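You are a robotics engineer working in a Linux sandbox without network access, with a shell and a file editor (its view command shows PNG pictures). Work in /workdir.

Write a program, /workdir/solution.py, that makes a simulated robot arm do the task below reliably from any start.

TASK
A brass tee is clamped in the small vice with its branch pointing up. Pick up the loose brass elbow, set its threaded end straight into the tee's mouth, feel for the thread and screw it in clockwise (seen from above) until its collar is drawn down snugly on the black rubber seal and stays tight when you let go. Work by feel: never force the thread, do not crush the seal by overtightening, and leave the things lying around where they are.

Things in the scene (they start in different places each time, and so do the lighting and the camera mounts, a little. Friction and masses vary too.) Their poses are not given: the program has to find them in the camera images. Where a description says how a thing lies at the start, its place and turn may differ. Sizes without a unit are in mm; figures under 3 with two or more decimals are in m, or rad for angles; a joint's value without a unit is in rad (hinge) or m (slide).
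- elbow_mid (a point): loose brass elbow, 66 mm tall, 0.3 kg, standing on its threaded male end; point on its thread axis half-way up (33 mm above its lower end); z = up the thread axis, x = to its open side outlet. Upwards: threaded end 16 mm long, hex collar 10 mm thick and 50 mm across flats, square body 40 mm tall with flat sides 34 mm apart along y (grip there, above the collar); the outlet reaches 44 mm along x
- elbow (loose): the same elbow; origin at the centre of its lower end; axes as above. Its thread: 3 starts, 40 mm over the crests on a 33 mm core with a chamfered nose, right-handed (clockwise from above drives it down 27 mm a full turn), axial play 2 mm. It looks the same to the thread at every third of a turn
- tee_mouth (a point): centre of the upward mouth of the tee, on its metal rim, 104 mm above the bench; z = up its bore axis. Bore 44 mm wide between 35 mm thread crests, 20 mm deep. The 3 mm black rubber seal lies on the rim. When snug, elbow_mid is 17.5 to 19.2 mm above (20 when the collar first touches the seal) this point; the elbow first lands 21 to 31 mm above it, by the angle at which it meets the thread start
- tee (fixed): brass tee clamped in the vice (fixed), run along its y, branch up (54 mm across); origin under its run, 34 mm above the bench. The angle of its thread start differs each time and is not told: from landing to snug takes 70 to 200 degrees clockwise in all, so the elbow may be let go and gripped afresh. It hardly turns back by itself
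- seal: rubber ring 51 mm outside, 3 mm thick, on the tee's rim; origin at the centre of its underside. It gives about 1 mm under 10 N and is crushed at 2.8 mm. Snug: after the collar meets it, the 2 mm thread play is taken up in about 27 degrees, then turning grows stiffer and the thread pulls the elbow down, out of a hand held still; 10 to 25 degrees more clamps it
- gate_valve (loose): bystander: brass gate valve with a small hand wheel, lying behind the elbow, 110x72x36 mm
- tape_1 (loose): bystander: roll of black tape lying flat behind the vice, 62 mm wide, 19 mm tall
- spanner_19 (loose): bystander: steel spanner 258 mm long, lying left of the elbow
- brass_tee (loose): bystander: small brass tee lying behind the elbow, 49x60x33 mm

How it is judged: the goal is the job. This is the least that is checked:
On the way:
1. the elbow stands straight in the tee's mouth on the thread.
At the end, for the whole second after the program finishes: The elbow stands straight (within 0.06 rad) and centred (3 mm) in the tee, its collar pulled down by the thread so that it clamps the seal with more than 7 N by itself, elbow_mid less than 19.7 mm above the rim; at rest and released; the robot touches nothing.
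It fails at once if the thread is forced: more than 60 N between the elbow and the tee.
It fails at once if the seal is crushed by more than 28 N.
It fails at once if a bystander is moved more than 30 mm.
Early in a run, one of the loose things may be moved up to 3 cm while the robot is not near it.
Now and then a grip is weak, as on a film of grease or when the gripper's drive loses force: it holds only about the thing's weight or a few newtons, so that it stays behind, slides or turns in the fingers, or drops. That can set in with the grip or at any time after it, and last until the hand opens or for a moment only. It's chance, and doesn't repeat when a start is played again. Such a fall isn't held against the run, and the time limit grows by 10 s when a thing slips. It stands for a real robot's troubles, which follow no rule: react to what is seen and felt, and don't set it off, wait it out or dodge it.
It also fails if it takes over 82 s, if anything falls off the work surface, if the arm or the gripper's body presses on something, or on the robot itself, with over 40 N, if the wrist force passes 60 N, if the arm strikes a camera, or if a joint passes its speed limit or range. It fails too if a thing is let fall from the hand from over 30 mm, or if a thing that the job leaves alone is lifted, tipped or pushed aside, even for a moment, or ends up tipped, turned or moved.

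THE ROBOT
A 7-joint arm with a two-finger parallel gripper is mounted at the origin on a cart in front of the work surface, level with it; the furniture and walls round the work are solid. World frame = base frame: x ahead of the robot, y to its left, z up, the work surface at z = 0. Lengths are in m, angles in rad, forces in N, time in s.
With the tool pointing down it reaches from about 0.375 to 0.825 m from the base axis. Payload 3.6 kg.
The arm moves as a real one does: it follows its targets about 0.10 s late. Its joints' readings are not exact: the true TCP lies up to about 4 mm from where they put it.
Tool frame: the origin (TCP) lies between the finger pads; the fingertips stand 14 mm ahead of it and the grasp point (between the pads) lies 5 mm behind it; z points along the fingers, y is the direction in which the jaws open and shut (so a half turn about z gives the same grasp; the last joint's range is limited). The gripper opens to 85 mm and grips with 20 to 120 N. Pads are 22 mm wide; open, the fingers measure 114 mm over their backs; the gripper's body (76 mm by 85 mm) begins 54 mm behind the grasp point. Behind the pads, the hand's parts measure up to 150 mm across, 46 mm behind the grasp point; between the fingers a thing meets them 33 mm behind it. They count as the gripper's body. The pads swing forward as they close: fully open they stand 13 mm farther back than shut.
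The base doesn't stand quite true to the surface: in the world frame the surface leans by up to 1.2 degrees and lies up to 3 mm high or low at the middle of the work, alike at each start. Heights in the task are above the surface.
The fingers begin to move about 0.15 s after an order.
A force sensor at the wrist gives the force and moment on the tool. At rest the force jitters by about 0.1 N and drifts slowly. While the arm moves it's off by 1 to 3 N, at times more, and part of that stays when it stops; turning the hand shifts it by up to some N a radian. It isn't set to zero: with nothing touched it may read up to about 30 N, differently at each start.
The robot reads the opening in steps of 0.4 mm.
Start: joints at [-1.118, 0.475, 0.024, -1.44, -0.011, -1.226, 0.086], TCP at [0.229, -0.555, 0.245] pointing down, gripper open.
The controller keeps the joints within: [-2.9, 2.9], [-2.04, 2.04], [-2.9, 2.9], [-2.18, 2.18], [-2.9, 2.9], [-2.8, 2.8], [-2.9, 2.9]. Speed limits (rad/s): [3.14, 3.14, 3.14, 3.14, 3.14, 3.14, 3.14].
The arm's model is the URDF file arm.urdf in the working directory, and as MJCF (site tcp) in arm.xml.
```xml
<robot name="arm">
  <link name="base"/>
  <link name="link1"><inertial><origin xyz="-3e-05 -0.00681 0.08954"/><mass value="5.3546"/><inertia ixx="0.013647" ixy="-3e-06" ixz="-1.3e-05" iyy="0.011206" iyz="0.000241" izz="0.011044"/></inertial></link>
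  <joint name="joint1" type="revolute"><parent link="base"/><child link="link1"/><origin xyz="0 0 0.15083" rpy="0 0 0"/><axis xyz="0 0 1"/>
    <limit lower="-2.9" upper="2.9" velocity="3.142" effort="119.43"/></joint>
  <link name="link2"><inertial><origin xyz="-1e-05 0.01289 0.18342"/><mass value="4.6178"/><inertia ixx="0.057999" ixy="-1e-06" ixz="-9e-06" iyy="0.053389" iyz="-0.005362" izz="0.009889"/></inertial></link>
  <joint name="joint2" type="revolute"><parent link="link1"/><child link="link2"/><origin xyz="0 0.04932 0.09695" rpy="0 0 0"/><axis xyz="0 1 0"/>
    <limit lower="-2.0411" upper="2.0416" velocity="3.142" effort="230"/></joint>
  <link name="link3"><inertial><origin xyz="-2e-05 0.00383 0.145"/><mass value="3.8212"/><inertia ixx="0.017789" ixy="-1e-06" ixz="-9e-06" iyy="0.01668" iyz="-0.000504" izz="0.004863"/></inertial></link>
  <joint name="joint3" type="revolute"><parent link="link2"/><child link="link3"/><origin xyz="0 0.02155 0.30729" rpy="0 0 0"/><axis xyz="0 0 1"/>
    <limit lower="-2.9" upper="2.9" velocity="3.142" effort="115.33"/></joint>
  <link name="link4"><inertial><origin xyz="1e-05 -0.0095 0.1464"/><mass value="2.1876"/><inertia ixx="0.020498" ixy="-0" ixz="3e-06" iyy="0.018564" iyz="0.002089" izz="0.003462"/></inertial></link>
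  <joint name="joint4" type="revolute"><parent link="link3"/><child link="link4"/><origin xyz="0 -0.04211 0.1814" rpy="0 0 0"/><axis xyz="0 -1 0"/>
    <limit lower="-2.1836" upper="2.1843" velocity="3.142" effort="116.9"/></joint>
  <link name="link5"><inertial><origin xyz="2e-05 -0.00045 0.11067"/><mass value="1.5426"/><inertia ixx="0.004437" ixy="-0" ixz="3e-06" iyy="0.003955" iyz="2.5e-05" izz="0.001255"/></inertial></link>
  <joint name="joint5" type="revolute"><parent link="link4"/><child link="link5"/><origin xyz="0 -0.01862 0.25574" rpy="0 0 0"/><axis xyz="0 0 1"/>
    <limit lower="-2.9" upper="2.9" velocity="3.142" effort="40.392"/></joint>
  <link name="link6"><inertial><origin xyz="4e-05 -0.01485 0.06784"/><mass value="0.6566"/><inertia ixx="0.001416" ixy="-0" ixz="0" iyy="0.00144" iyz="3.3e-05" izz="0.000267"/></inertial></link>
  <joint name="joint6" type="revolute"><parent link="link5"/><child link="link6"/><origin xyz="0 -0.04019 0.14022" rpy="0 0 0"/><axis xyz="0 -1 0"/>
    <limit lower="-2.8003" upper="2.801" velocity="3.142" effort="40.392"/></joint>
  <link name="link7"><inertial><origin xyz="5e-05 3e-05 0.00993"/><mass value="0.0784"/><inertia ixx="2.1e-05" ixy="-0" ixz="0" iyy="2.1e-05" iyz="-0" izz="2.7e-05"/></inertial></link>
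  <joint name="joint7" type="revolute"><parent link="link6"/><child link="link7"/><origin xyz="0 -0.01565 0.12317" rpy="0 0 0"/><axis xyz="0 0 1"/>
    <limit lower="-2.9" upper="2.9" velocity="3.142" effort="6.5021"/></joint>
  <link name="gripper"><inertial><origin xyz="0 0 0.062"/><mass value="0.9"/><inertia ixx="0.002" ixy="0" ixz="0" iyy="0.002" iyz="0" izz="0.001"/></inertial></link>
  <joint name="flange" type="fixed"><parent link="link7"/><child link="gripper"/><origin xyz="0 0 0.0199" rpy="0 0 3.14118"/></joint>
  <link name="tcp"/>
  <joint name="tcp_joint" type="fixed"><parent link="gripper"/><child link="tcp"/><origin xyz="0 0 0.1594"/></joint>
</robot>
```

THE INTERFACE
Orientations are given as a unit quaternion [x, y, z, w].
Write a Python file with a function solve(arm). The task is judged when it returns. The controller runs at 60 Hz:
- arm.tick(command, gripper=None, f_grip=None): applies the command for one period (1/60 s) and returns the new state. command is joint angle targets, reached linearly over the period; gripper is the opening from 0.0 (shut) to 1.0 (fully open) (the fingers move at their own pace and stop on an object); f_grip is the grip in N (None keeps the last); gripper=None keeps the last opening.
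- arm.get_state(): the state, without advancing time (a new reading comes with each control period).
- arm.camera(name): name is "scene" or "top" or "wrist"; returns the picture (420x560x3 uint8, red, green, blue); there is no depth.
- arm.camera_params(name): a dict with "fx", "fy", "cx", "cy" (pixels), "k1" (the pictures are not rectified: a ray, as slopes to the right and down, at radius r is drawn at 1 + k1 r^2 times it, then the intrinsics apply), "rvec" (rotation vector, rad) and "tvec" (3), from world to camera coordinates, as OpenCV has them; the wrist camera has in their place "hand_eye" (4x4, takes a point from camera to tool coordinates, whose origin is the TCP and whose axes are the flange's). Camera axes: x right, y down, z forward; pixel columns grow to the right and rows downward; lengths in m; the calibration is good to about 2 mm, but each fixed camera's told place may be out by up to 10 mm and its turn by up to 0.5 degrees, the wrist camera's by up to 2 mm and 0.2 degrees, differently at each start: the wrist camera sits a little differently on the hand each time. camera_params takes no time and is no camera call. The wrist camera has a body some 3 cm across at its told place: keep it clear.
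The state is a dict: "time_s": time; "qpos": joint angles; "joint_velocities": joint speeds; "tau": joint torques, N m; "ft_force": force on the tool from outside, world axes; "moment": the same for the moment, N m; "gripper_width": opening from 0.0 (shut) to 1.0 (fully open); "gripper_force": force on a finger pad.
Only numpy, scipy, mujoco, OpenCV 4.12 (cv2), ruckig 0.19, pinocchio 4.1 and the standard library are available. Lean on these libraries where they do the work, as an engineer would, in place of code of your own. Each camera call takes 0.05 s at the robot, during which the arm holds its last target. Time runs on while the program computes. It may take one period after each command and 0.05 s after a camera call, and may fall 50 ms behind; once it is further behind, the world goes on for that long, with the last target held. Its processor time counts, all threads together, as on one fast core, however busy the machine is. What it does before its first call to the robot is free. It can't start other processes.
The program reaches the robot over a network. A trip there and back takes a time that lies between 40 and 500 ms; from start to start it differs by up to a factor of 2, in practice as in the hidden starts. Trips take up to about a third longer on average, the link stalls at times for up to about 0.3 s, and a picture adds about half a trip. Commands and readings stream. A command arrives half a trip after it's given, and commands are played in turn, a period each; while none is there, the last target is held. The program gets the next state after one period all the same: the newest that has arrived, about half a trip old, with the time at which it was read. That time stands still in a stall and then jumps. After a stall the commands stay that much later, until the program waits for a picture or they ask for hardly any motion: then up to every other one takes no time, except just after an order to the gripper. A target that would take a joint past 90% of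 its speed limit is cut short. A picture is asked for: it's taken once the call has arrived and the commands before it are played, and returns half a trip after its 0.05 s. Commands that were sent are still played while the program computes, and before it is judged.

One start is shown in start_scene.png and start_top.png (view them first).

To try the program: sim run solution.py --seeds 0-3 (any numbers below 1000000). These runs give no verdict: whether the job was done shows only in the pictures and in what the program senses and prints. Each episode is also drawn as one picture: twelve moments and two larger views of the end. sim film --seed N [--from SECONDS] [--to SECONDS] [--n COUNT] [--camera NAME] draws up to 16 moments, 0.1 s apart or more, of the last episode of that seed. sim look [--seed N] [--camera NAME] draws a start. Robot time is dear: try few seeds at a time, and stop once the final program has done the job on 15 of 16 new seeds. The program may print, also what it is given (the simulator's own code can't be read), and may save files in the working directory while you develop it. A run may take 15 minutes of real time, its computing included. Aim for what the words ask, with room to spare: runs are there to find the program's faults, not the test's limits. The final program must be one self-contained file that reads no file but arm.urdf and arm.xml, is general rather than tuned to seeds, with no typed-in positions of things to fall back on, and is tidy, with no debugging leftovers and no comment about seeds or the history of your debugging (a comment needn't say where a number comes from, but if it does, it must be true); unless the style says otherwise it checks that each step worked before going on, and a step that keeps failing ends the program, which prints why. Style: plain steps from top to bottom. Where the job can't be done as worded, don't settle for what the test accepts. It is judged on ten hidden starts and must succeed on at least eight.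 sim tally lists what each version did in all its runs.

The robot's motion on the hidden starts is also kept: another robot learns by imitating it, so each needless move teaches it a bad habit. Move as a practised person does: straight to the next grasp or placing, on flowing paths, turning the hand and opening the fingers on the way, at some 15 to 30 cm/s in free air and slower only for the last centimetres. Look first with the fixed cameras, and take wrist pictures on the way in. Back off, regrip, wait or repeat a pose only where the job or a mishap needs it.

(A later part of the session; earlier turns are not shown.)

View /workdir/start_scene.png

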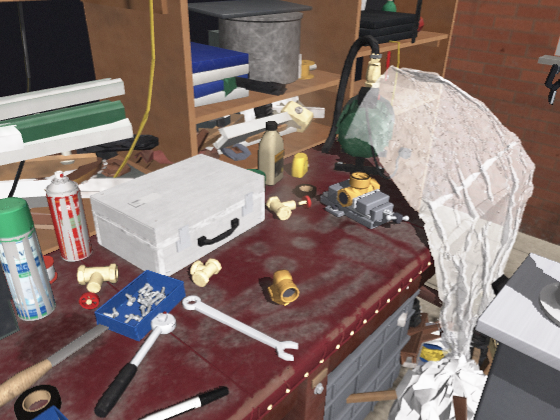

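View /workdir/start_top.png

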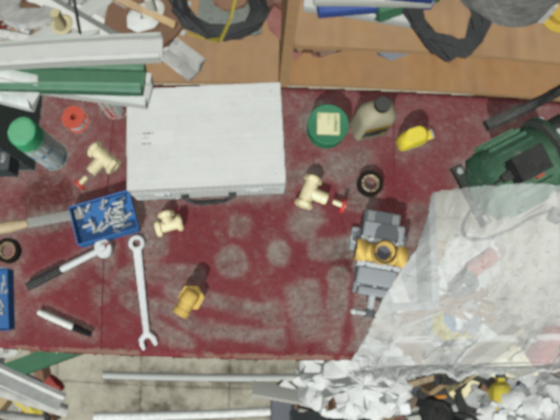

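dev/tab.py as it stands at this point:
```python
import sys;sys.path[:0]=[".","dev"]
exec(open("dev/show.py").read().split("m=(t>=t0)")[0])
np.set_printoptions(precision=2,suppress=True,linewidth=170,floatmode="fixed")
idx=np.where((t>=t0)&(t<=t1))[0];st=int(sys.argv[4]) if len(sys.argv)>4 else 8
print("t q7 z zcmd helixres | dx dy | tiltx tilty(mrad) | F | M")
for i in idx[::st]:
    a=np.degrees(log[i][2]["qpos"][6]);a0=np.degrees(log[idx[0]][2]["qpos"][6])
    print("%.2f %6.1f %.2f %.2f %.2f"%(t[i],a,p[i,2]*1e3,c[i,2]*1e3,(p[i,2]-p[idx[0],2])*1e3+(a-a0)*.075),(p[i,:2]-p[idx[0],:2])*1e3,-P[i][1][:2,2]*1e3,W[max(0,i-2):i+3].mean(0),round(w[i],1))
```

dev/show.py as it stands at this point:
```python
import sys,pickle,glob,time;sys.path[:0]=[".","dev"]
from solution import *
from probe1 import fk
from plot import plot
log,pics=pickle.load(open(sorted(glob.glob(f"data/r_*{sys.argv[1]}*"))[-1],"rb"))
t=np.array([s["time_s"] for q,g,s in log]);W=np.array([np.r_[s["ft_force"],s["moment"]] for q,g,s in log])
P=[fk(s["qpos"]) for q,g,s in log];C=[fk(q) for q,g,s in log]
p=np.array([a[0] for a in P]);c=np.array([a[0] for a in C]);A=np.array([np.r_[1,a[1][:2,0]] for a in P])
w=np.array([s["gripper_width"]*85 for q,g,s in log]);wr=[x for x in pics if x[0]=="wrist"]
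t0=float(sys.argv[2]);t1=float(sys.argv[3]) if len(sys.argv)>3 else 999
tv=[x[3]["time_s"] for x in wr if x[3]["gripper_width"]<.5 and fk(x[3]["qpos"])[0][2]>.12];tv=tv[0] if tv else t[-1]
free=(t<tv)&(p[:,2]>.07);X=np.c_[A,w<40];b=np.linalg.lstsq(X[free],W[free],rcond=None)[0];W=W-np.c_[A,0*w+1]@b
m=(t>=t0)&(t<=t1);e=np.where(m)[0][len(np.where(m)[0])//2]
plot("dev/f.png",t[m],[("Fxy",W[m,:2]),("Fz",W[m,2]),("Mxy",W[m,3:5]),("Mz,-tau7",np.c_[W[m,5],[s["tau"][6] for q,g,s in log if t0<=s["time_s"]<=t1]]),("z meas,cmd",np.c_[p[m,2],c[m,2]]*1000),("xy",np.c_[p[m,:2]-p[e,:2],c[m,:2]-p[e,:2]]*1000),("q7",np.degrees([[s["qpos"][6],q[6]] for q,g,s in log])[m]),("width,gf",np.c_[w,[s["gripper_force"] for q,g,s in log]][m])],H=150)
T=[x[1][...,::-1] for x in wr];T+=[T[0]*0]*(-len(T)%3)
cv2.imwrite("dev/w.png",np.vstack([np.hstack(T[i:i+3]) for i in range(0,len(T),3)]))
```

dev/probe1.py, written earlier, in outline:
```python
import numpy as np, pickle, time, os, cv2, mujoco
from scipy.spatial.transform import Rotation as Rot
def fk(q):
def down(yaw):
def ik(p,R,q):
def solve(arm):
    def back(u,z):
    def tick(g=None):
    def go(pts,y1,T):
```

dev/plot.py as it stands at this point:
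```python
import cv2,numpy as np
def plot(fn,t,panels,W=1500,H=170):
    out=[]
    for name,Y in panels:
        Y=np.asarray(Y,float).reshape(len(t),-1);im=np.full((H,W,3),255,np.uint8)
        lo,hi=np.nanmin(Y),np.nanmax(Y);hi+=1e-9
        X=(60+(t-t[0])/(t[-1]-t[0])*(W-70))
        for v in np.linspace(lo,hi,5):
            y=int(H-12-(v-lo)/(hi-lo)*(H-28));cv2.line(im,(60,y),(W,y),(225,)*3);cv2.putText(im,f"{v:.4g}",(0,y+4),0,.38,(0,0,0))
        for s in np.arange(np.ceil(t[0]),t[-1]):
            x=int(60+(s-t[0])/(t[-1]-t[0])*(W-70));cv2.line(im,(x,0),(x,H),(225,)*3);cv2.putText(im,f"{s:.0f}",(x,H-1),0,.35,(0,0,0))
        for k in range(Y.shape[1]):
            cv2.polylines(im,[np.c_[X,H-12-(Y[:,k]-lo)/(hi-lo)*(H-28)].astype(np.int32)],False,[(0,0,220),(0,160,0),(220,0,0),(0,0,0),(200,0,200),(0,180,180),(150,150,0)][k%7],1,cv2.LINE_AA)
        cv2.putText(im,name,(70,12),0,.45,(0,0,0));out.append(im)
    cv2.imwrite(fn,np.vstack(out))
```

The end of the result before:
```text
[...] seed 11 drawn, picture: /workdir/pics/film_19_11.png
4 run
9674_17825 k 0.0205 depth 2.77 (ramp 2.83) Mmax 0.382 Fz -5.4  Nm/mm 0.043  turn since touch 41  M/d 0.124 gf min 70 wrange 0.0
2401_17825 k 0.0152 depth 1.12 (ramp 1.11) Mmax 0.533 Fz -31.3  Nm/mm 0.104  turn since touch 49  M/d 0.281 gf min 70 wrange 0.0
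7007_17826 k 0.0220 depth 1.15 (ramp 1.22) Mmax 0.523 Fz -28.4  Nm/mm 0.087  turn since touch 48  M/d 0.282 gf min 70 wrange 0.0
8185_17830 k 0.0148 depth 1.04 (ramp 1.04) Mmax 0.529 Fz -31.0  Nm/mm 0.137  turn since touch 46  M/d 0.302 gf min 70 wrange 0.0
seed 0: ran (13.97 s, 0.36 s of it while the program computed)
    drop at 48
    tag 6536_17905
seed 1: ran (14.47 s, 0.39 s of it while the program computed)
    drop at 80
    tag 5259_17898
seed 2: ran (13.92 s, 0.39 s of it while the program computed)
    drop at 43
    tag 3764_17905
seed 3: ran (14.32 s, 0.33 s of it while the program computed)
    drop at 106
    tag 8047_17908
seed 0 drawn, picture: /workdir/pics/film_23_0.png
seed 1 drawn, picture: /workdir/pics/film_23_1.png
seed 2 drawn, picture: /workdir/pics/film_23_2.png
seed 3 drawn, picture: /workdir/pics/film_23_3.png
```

```bash
cd /workdir; python dev/tab.py 8185 19.4 22.8 6; python dev/tab.py 9674 17 20.6 8;python dev/show.py 8185 14.5
cat > dev/m6.py <<'E'
import pickle,glob,cv2,numpy as np,sys
R=[]
for k in sys.argv[1:]:
    log,pics=pickle.load(open(glob.glob(f"data/r_{k}*")[0],"rb"));R.append(np.hstack([p[1][...,::-1] for p in pics[-3:]]))
cv2.imwrite("dev/z.png",np.vstack(R))
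E
python dev/m6.py 6536 5259 3764 8047
```

View /workdir/dev/f.png

View /workdir/dev/z.png

```text
t q7 z zcmd helixres | dx dy | tiltx tilty(mrad) | F | M
19.40  -26.7 134.64 137.26 0.00 [0.00 0.00] [-8.46  5.89] [ 0.64  1.24 10.87  0.16  0.10 -0.01] 33.0
19.50  -22.6 134.37 137.04 0.04 [-0.10  0.00] [-9.13  6.91] [ 0.56  1.40  9.76  0.19  0.08 -0.01] 33.0
19.60  -18.5 134.07 136.79 0.04 [-0.18  0.22] [-9.81  7.92] [-0.51  1.80  8.99  0.19  0.05 -0.01] 33.0
19.70  -14.6 133.78 136.54 0.05 [-0.35  0.41] [-10.15   9.09] [-0.38  2.02 10.45  0.21  0.08  0.01] 33.0
19.80  -10.6 133.52 136.31 0.09 [-0.50  0.54] [-10.48  10.27] [-0.83  0.76  9.72  0.23  0.08  0.04] 33.0
19.90   -6.5 133.29 136.23 0.17 [-0.55  0.59] [-10.99  11.50] [-0.34  1.00  9.76  0.24  0.04  0.07] 33.0
20.00   -2.8 133.10 136.24 0.25 [-0.62  0.63] [-11.31  12.67] [-0.12  0.93  9.22  0.23  0.01  0.10] 33.0
20.10   -0.2 132.99 136.24 0.34 [-0.63  0.74] [-11.61  13.38] [-0.26  1.20  9.29  0.24 -0.00  0.12] 33.0
20.20    1.7 132.99 136.25 0.48 [-0.64  0.85] [-11.84  13.99] [-0.24  0.64  8.56  0.24 -0.00  0.12] 33.0
20.30    3.5 132.99 136.25 0.62 [-0.64  0.93] [-12.02  14.48] [-0.21  0.26  9.33  0.25 -0.00  0.12] 33.0
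20.40    5.1 132.99 136.26 0.74 [-0.64  1.01] [-12.18  14.97] [-0.49  0.42  9.04  0.24 -0.00  0.12] 33.0
20.50    6.8 132.99 136.26 0.86 [-0.64  1.08] [-12.32  15.46] [-1.07  1.06  8.41  0.25  0.00  0.12] 33.0
20.60    8.4 132.99 136.26 0.98 [-0.64  1.15] [-12.43  15.94] [0.02 0.67 8.81 0.25 0.00 0.11] 33.0
20.70   10.0 132.99 136.26 1.11 [-0.66  1.21] [-12.51  16.44] [-0.30  0.89  8.72  0.25  0.00  0.11] 33.0
20.80   11.7 132.99 136.25 1.23 [-0.68  1.28] [-12.52  16.95] [-0.35  0.71  8.50  0.25  0.00  0.11] 33.0
20.90   13.4 132.99 136.25 1.36 [-0.71  1.33] [-12.51  17.46] [-0.30  1.08  8.84  0.25  0.01  0.11] 33.0
21.00   15.1 132.98 136.25 1.48 [-0.73  1.39] [-12.50  17.98] [-0.80  0.33  8.93  0.25  0.02  0.11] 33.0
21.10   16.7 132.98 136.25 1.60 [-0.75  1.43] [-12.51  18.48] [-1.01  0.97  8.55  0.25  0.03  0.11] 33.0
21.20   18.4 132.96 136.24 1.71 [-0.77  1.48] [-12.50  18.95] [-0.04  0.26  8.28  0.26  0.01  0.12] 33.0
21.30   20.2 132.99 136.22 1.87 [-0.81  1.61] [-13.30  19.12] [-0.01  0.77  4.06  0.29  0.05  0.16] 33.0
21.40   21.8 133.02 136.19 2.02 [-0.84  1.86] [-14.35  19.19] [-0.01  0.76 -1.63  0.30  0.07  0.20] 33.0
21.50   23.3 133.02 136.14 2.14 [-0.84  2.12] [-15.16  19.31] [ 0.14  0.12 -6.80  0.33  0.07  0.25] 33.0
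21.60   24.6 133.03 136.00 2.24 [-0.87  2.33] [-15.36  19.56] [  1.52   0.39 -12.89   0.40  -0.20   0.31] 33.0
21.70   25.8 133.03 135.73 2.33 [-0.91  2.49] [-15.35  19.78] [  2.19   0.76 -17.42   0.42  -0.32   0.36] 33.0
21.80   27.0 133.01 135.38 2.40 [-0.95  2.60] [-15.32  20.08] [  2.93   0.53 -21.53   0.45  -0.41   0.40] 33.0
21.90   28.2 132.97 134.94 2.45 [-0.98  2.70] [-15.29  20.52] [  2.80   0.56 -24.38   0.48  -0.47   0.44] 33.0
22.00   29.3 132.93 134.44 2.49 [-0.99  2.75] [-15.22  20.64] [  3.54   1.49 -26.63   0.72  -0.50   0.48] 33.0
22.10   30.5 132.86 133.90 2.52 [-1.01  2.72] [-15.11  20.52] [  3.25   2.52 -28.24   0.94  -0.50   0.50] 33.0
22.20   31.7 132.81 133.53 2.55 [-1.02  2.67] [-15.02  20.65] [  2.92   2.81 -29.25   1.07  -0.45   0.53] 33.0
22.30   32.7 132.76 133.53 2.58 [-1.00  2.63] [-15.12  20.82] [  2.20   3.31 -30.40   1.09  -0.26   0.54] 33.0
22.40   33.1 132.75 133.53 2.59 [-0.97  2.61] [-15.21  21.05] [  1.53   4.05 -30.84   1.21  -0.08   0.55] 33.0
22.50   33.2 132.74 133.53 2.59 [-0.95  2.59] [-15.26  21.09] [  0.94   4.97 -30.71   1.37   0.04   0.54] 33.0
22.60   33.4 132.80 133.53 2.67 [-1.04  2.31] [-14.79  21.91] [  0.07   3.93 -12.24   0.74   0.05   0.23] 34.4
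22.70   33.4 138.16 133.53 8.03 [ 1.13 -2.28] [-22.33  26.86] [-0.36  0.22  4.07  0.05 -0.00 -0.00] 48.5
22.80   33.3 138.19 133.53 8.05 [ 1.69 -6.37] [-23.22  26.84] [-0.47 -1.36  3.43  0.02  0.00  0.00] 61.7
t q7 z zcmd helixres | dx dy | tiltx tilty(mrad) | F | M
17.02  -20.7 138.12 140.18 0.00 [0.00 0.00] [-6.12  9.20] [-3.15  0.23  5.02  0.07  0.54  0.01] 33.0
17.14  -15.6 137.80 139.79 0.06 [-0.08  0.37] [-6.69 10.08] [-2.91  0.89  4.62  0.15  0.53  0.02] 33.0
17.27  -10.2 137.45 139.42 0.12 [-0.20  0.80] [-7.17 11.30] [-3.34  0.93  3.31  0.12  0.50  0.02] 33.0
17.41   -4.8 137.11 139.03 0.17 [-0.33  0.81] [-7.65 12.47] [-2.90  0.85  1.47  0.11  0.42  0.01] 33.0
17.54    0.6 136.84 138.63 0.31 [-0.35  0.74] [-8.30 13.66] [-1.52  1.19 -0.40  0.16  0.34  0.01] 33.0
17.68    6.0 136.66 138.24 0.54 [-0.30  1.18] [-8.90 14.68] [-1.75  0.56 -0.41  0.25  0.34  0.02] 33.0
17.81   11.4 136.52 137.87 0.80 [-0.37  1.56] [-9.05 16.14] [-1.79  0.86  0.37  0.16  0.41  0.01] 33.0
17.94   16.8 136.40 137.47 1.09 [-0.41  1.55] [-9.22 17.38] [-3.39  1.06  0.57  0.16  0.46  0.01] 33.0
18.07   22.2 136.33 137.07 1.43 [-0.36  1.52] [-9.59 18.64] [-3.41  0.67 -0.49  0.18  0.45  0.01] 33.0
18.21   27.7 136.23 136.68 1.74 [-0.30  1.85] [-9.97 19.61] [-2.51  1.53 -2.84  0.21  0.39  0.02] 33.0
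18.35   33.4 135.87 136.36 1.80 [-0.39  1.99] [-9.62 20.80] [-2.00  0.99 -3.35  0.22  0.34  0.03] 33.0
18.48   37.9 135.53 136.07 1.81 [-0.38  2.07] [-9.15 21.69] [-1.88  1.22 -4.41  0.23  0.30  0.03] 33.0
18.61   42.5 135.20 135.81 1.82 [-0.34  2.23] [-8.64 22.57] [-2.16  1.60 -4.20  0.22  0.26  0.04] 33.0
18.74   46.8 134.93 135.61 1.86 [-0.32  2.34] [-8.04 23.46] [-1.41  1.40 -3.62  0.21  0.29  0.08] 33.0
18.88   50.4 134.70 135.50 1.91 [-0.33  2.58] [-7.53 24.19] [-1.05  1.21 -2.98  0.16  0.41  0.11] 33.0
19.01   52.9 134.55 135.40 1.94 [-0.34  2.79] [-7.17 24.65] [-2.06  1.26 -3.50  0.14  0.50  0.13] 33.0
19.15   55.3 134.43 135.30 2.00 [-0.37  2.96] [-6.89 25.07] [-2.47  1.95 -4.41  0.21  0.56  0.16] 33.0
19.27   57.1 134.34 135.17 2.05 [-0.41  3.00] [-6.67 25.07] [-2.08  2.62 -6.29  0.40  0.60  0.21] 33.0
19.41   58.7 134.24 134.99 2.07 [-0.45  2.86] [-6.48 24.94] [-2.23  5.38 -8.25  0.95  0.60  0.24] 33.0
19.54   60.3 134.13 134.77 2.08 [-0.47  2.67] [-6.26 24.89] [-1.85  5.90 -8.13  1.14  0.56  0.27] 33.0
19.68   62.0 134.00 134.55 2.08 [-0.46  2.61] [-6.01 25.09] [-1.10  5.83 -7.40  1.18  0.53  0.29] 33.0
19.81   63.4 133.89 134.35 2.08 [-0.44  2.58] [-5.82 25.27] [-0.59  6.06 -7.08  1.25  0.46  0.31] 33.0
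19.94   65.0 133.78 134.16 2.08 [-0.42  2.55] [-5.60 25.43] [-0.70  6.46 -5.93  1.33  0.41  0.33] 33.0
20.07   66.3 133.67 134.16 2.07 [-0.41  2.52] [-5.41 25.56] [-0.32  6.70 -5.52  1.40  0.36  0.35] 33.0
20.21   66.6 133.66 134.16 2.08 [-0.41  2.52] [-5.39 25.58] [ 0.06  6.99 -5.61  1.42  0.33  0.37] 33.0
20.34   66.6 133.65 134.16 2.08 [-0.41  2.52] [-5.38 25.59] [-0.09  4.80 -2.42  0.93  0.20  0.23] 33.0
20.48   66.8 134.19 134.16 2.63 [ 1.02 -1.41] [-9.81 28.20] [-0.41  0.50  3.18  0.03  0.01 -0.00] 51.0
```

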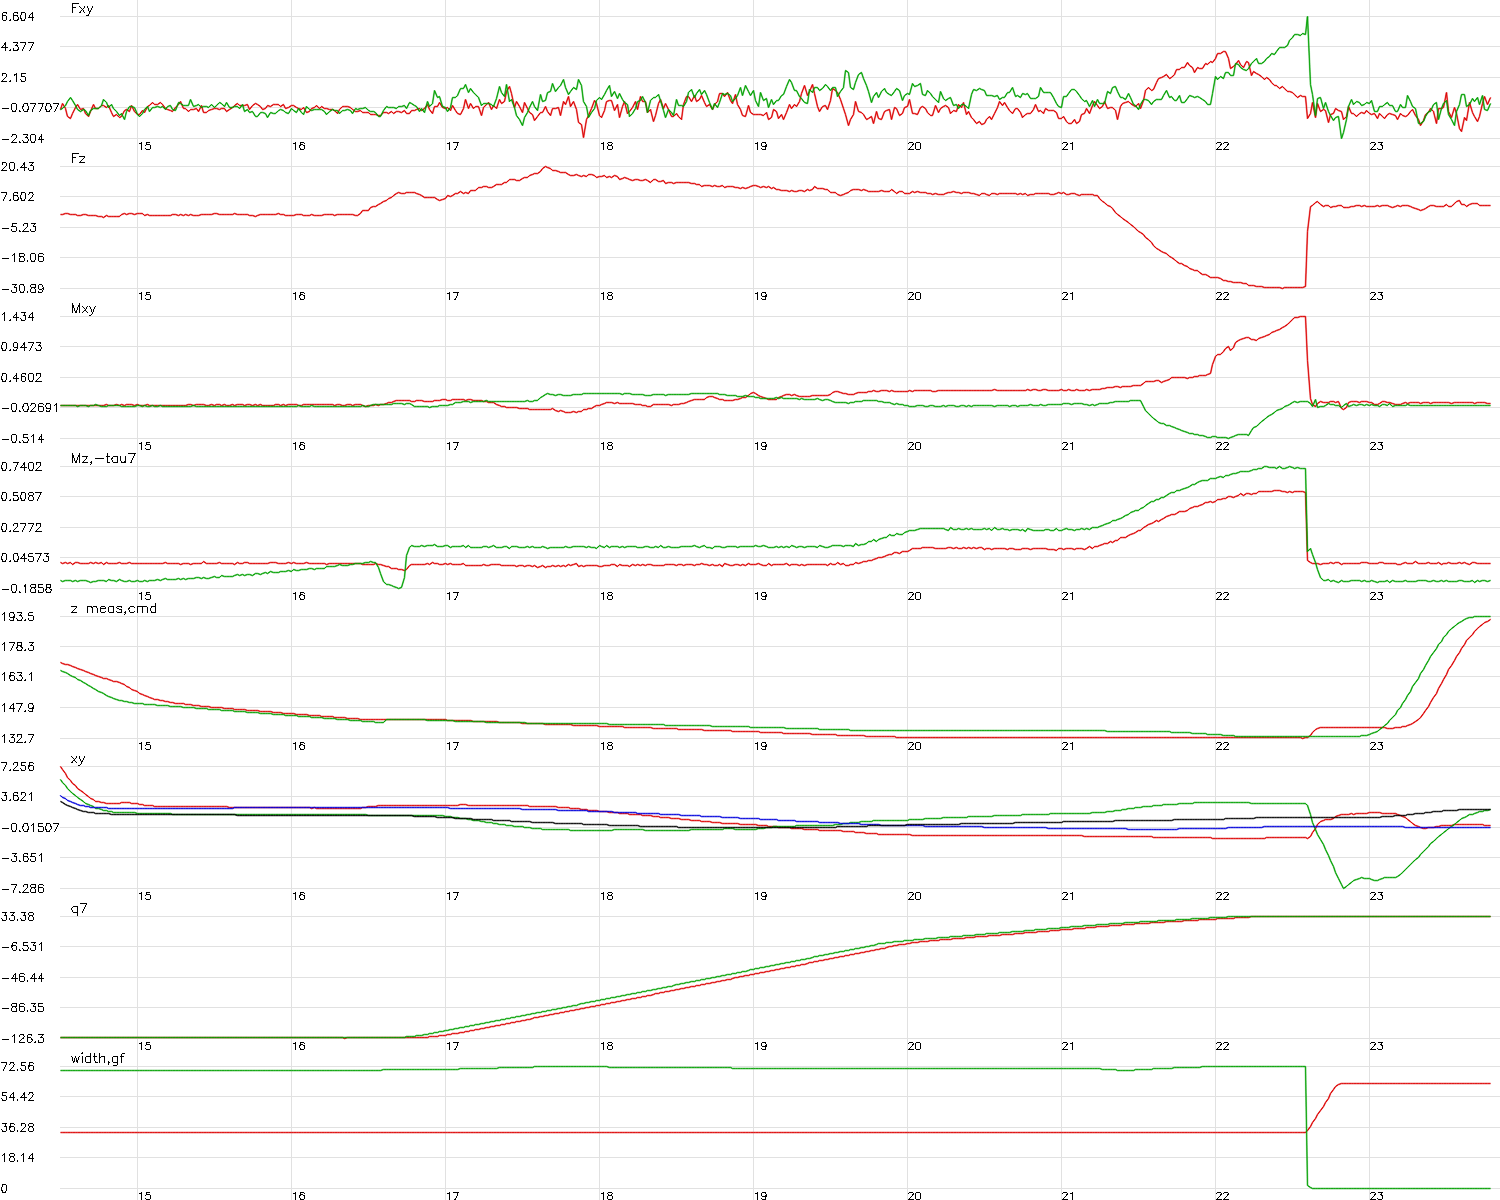

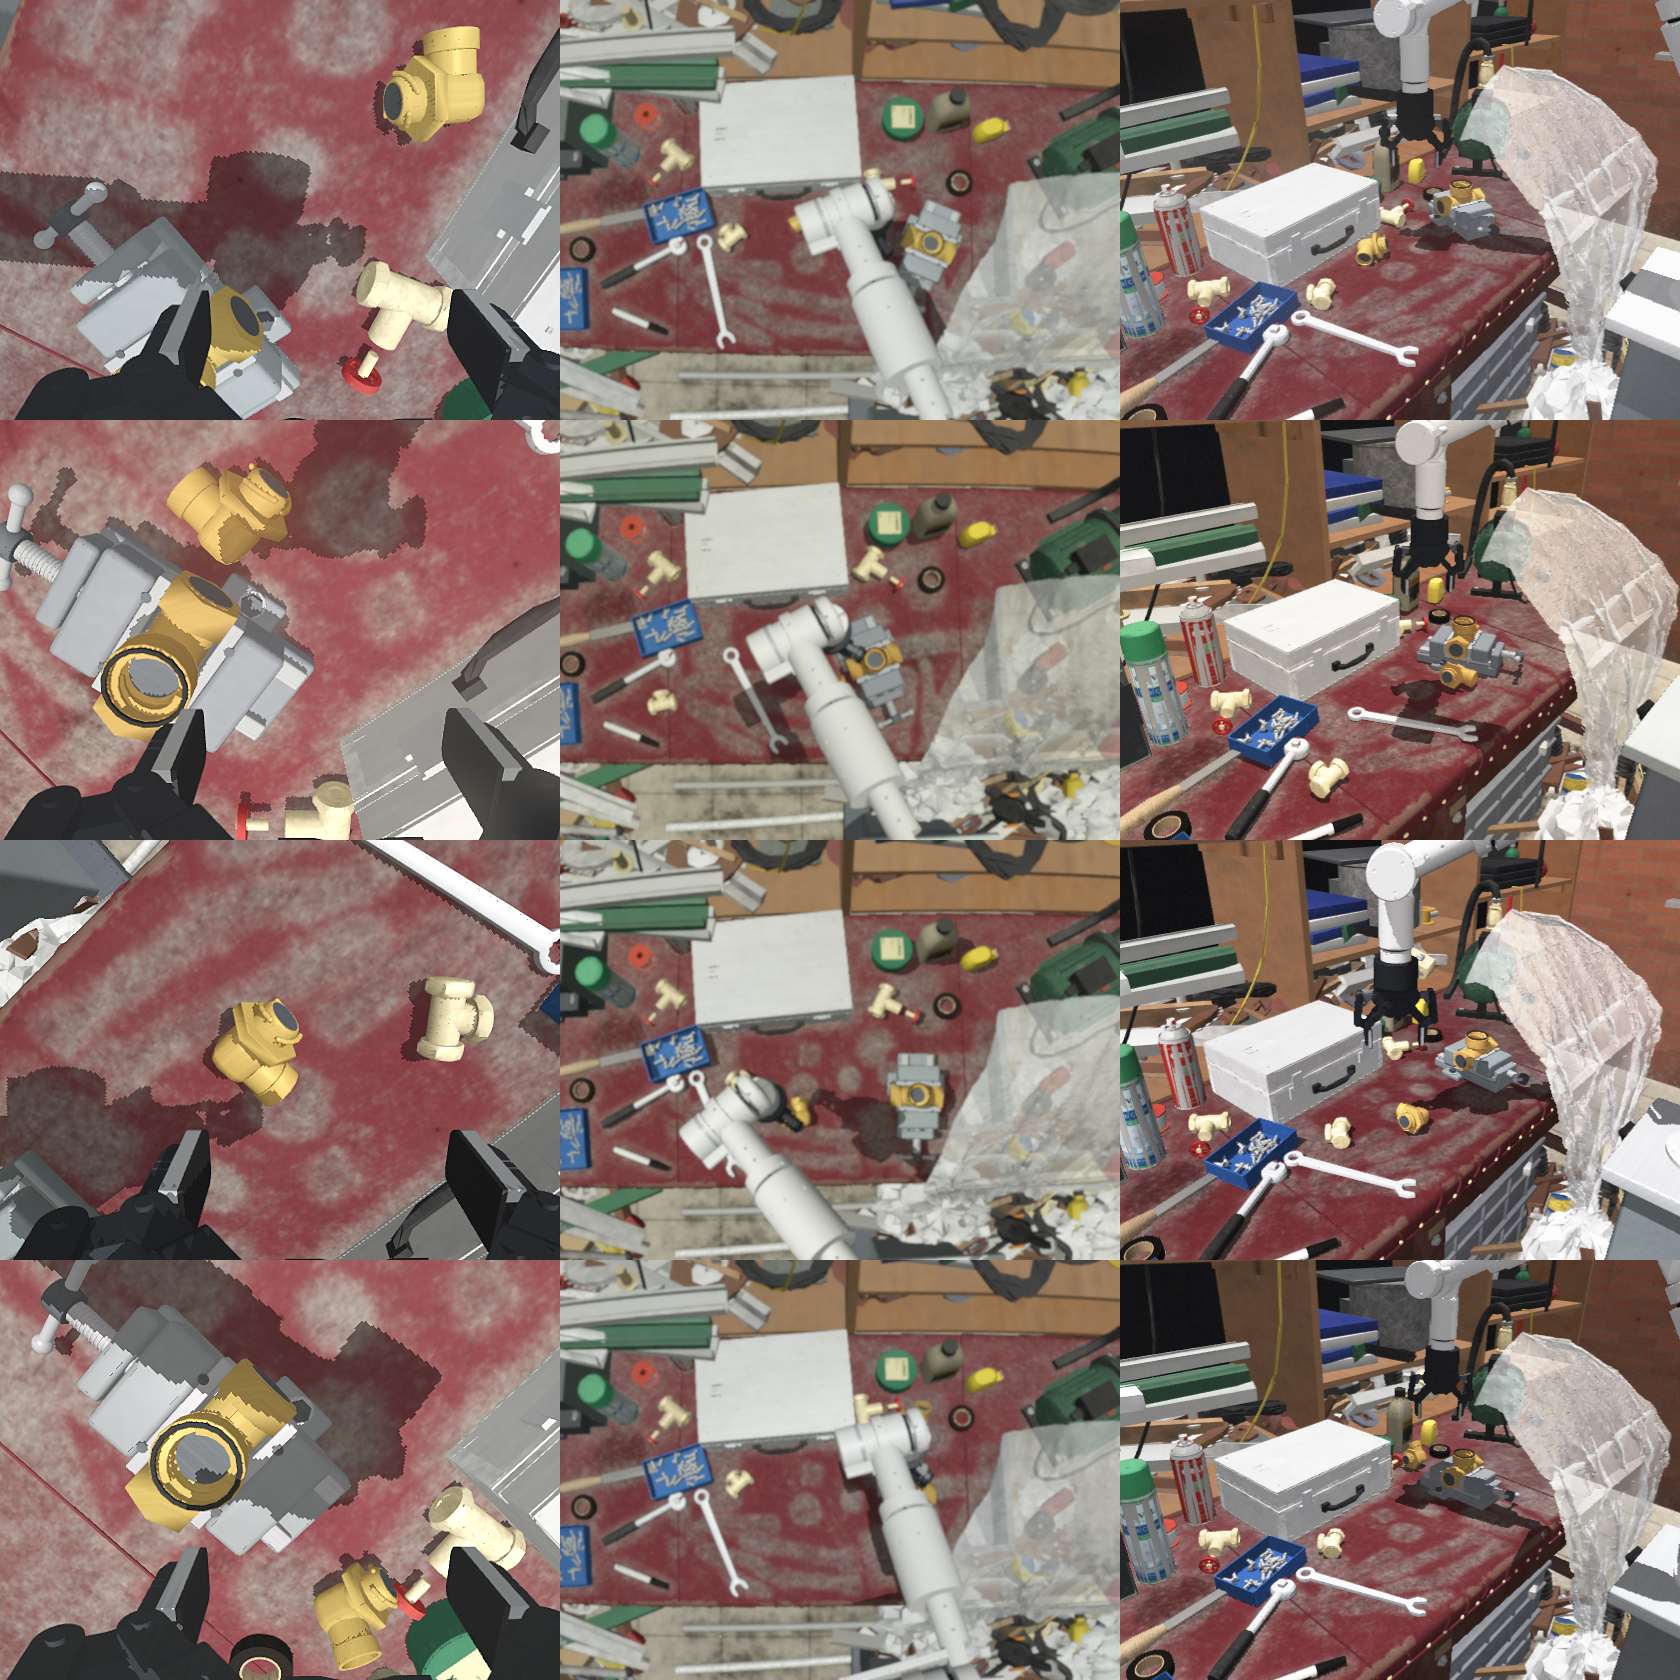

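```bash
cd /workdir; cat > dev/servo.py <<'E'
import sys,pickle,glob;sys.path[:0]=[".","dev"]
import numpy as np,mujoco
from probe1 import M,D,fk
from plot import plot
np.set_printoptions(precision=2,suppress=True,linewidth=170)
log,pics=pickle.load(open(glob.glob(f"data/r_{sys.argv[1]}*")[0],"rb"));t0,t1=map(float,sys.argv[2:4])
t=np.array([s["time_s"] for q,g,s in log]);C=np.array([q for q,g,s in log]);Q=np.array([s["qpos"] for q,g,s in log]);T=np.array([s["tau"] for q,g,s in log]);G=[]
for q in Q:
    D.qpos[:]=q;mujoco.mj_forward(M,D);G.append(D.qfrc_bias.copy())
T=T-G;lag=9;E=np.roll(C,lag,0)-Q;m=(t>t0)&(t<t1)
P=[]
for j in (0,1,3,5):
    I=np.cumsum(E[:,j])/60;V=np.gradient(E[:,j])*60;A=np.c_[E[:,j],I,V,np.ones(len(t))][m];c=np.linalg.lstsq(A,T[m,j],rcond=None)[0];print(j,c,(A@c-T[m,j]).std())
    P+=[(f"q{j+1} meas,cmd mrad",np.c_[Q[m,j],np.roll(C,lag,0)[m,j]]*1e3-Q[m,j][0]*1e3),(f"tau{j+1}-g",np.c_[T[m,j],A@c])]
plot("dev/f.png",t[m],P+[("Fz",[s["ft_force"][2] for q,g,s in log if t0<s["time_s"]<t1])],H=140)
E
python dev/servo.py 8185 15.3 23
```

View /workdir/dev/f.png

```text
0 [-133.05  315.14  -14.08  -62.35] 2.393784989284397
1 [ 904.65 1212.02   17.79  -51.97] 6.349674076311584
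3 [2179.44 -217.09 -112.07   -5.48] 2.6278962003886903
5 [148.72 -34.52  -5.67   1.4 ] 0.28206276762184906
```

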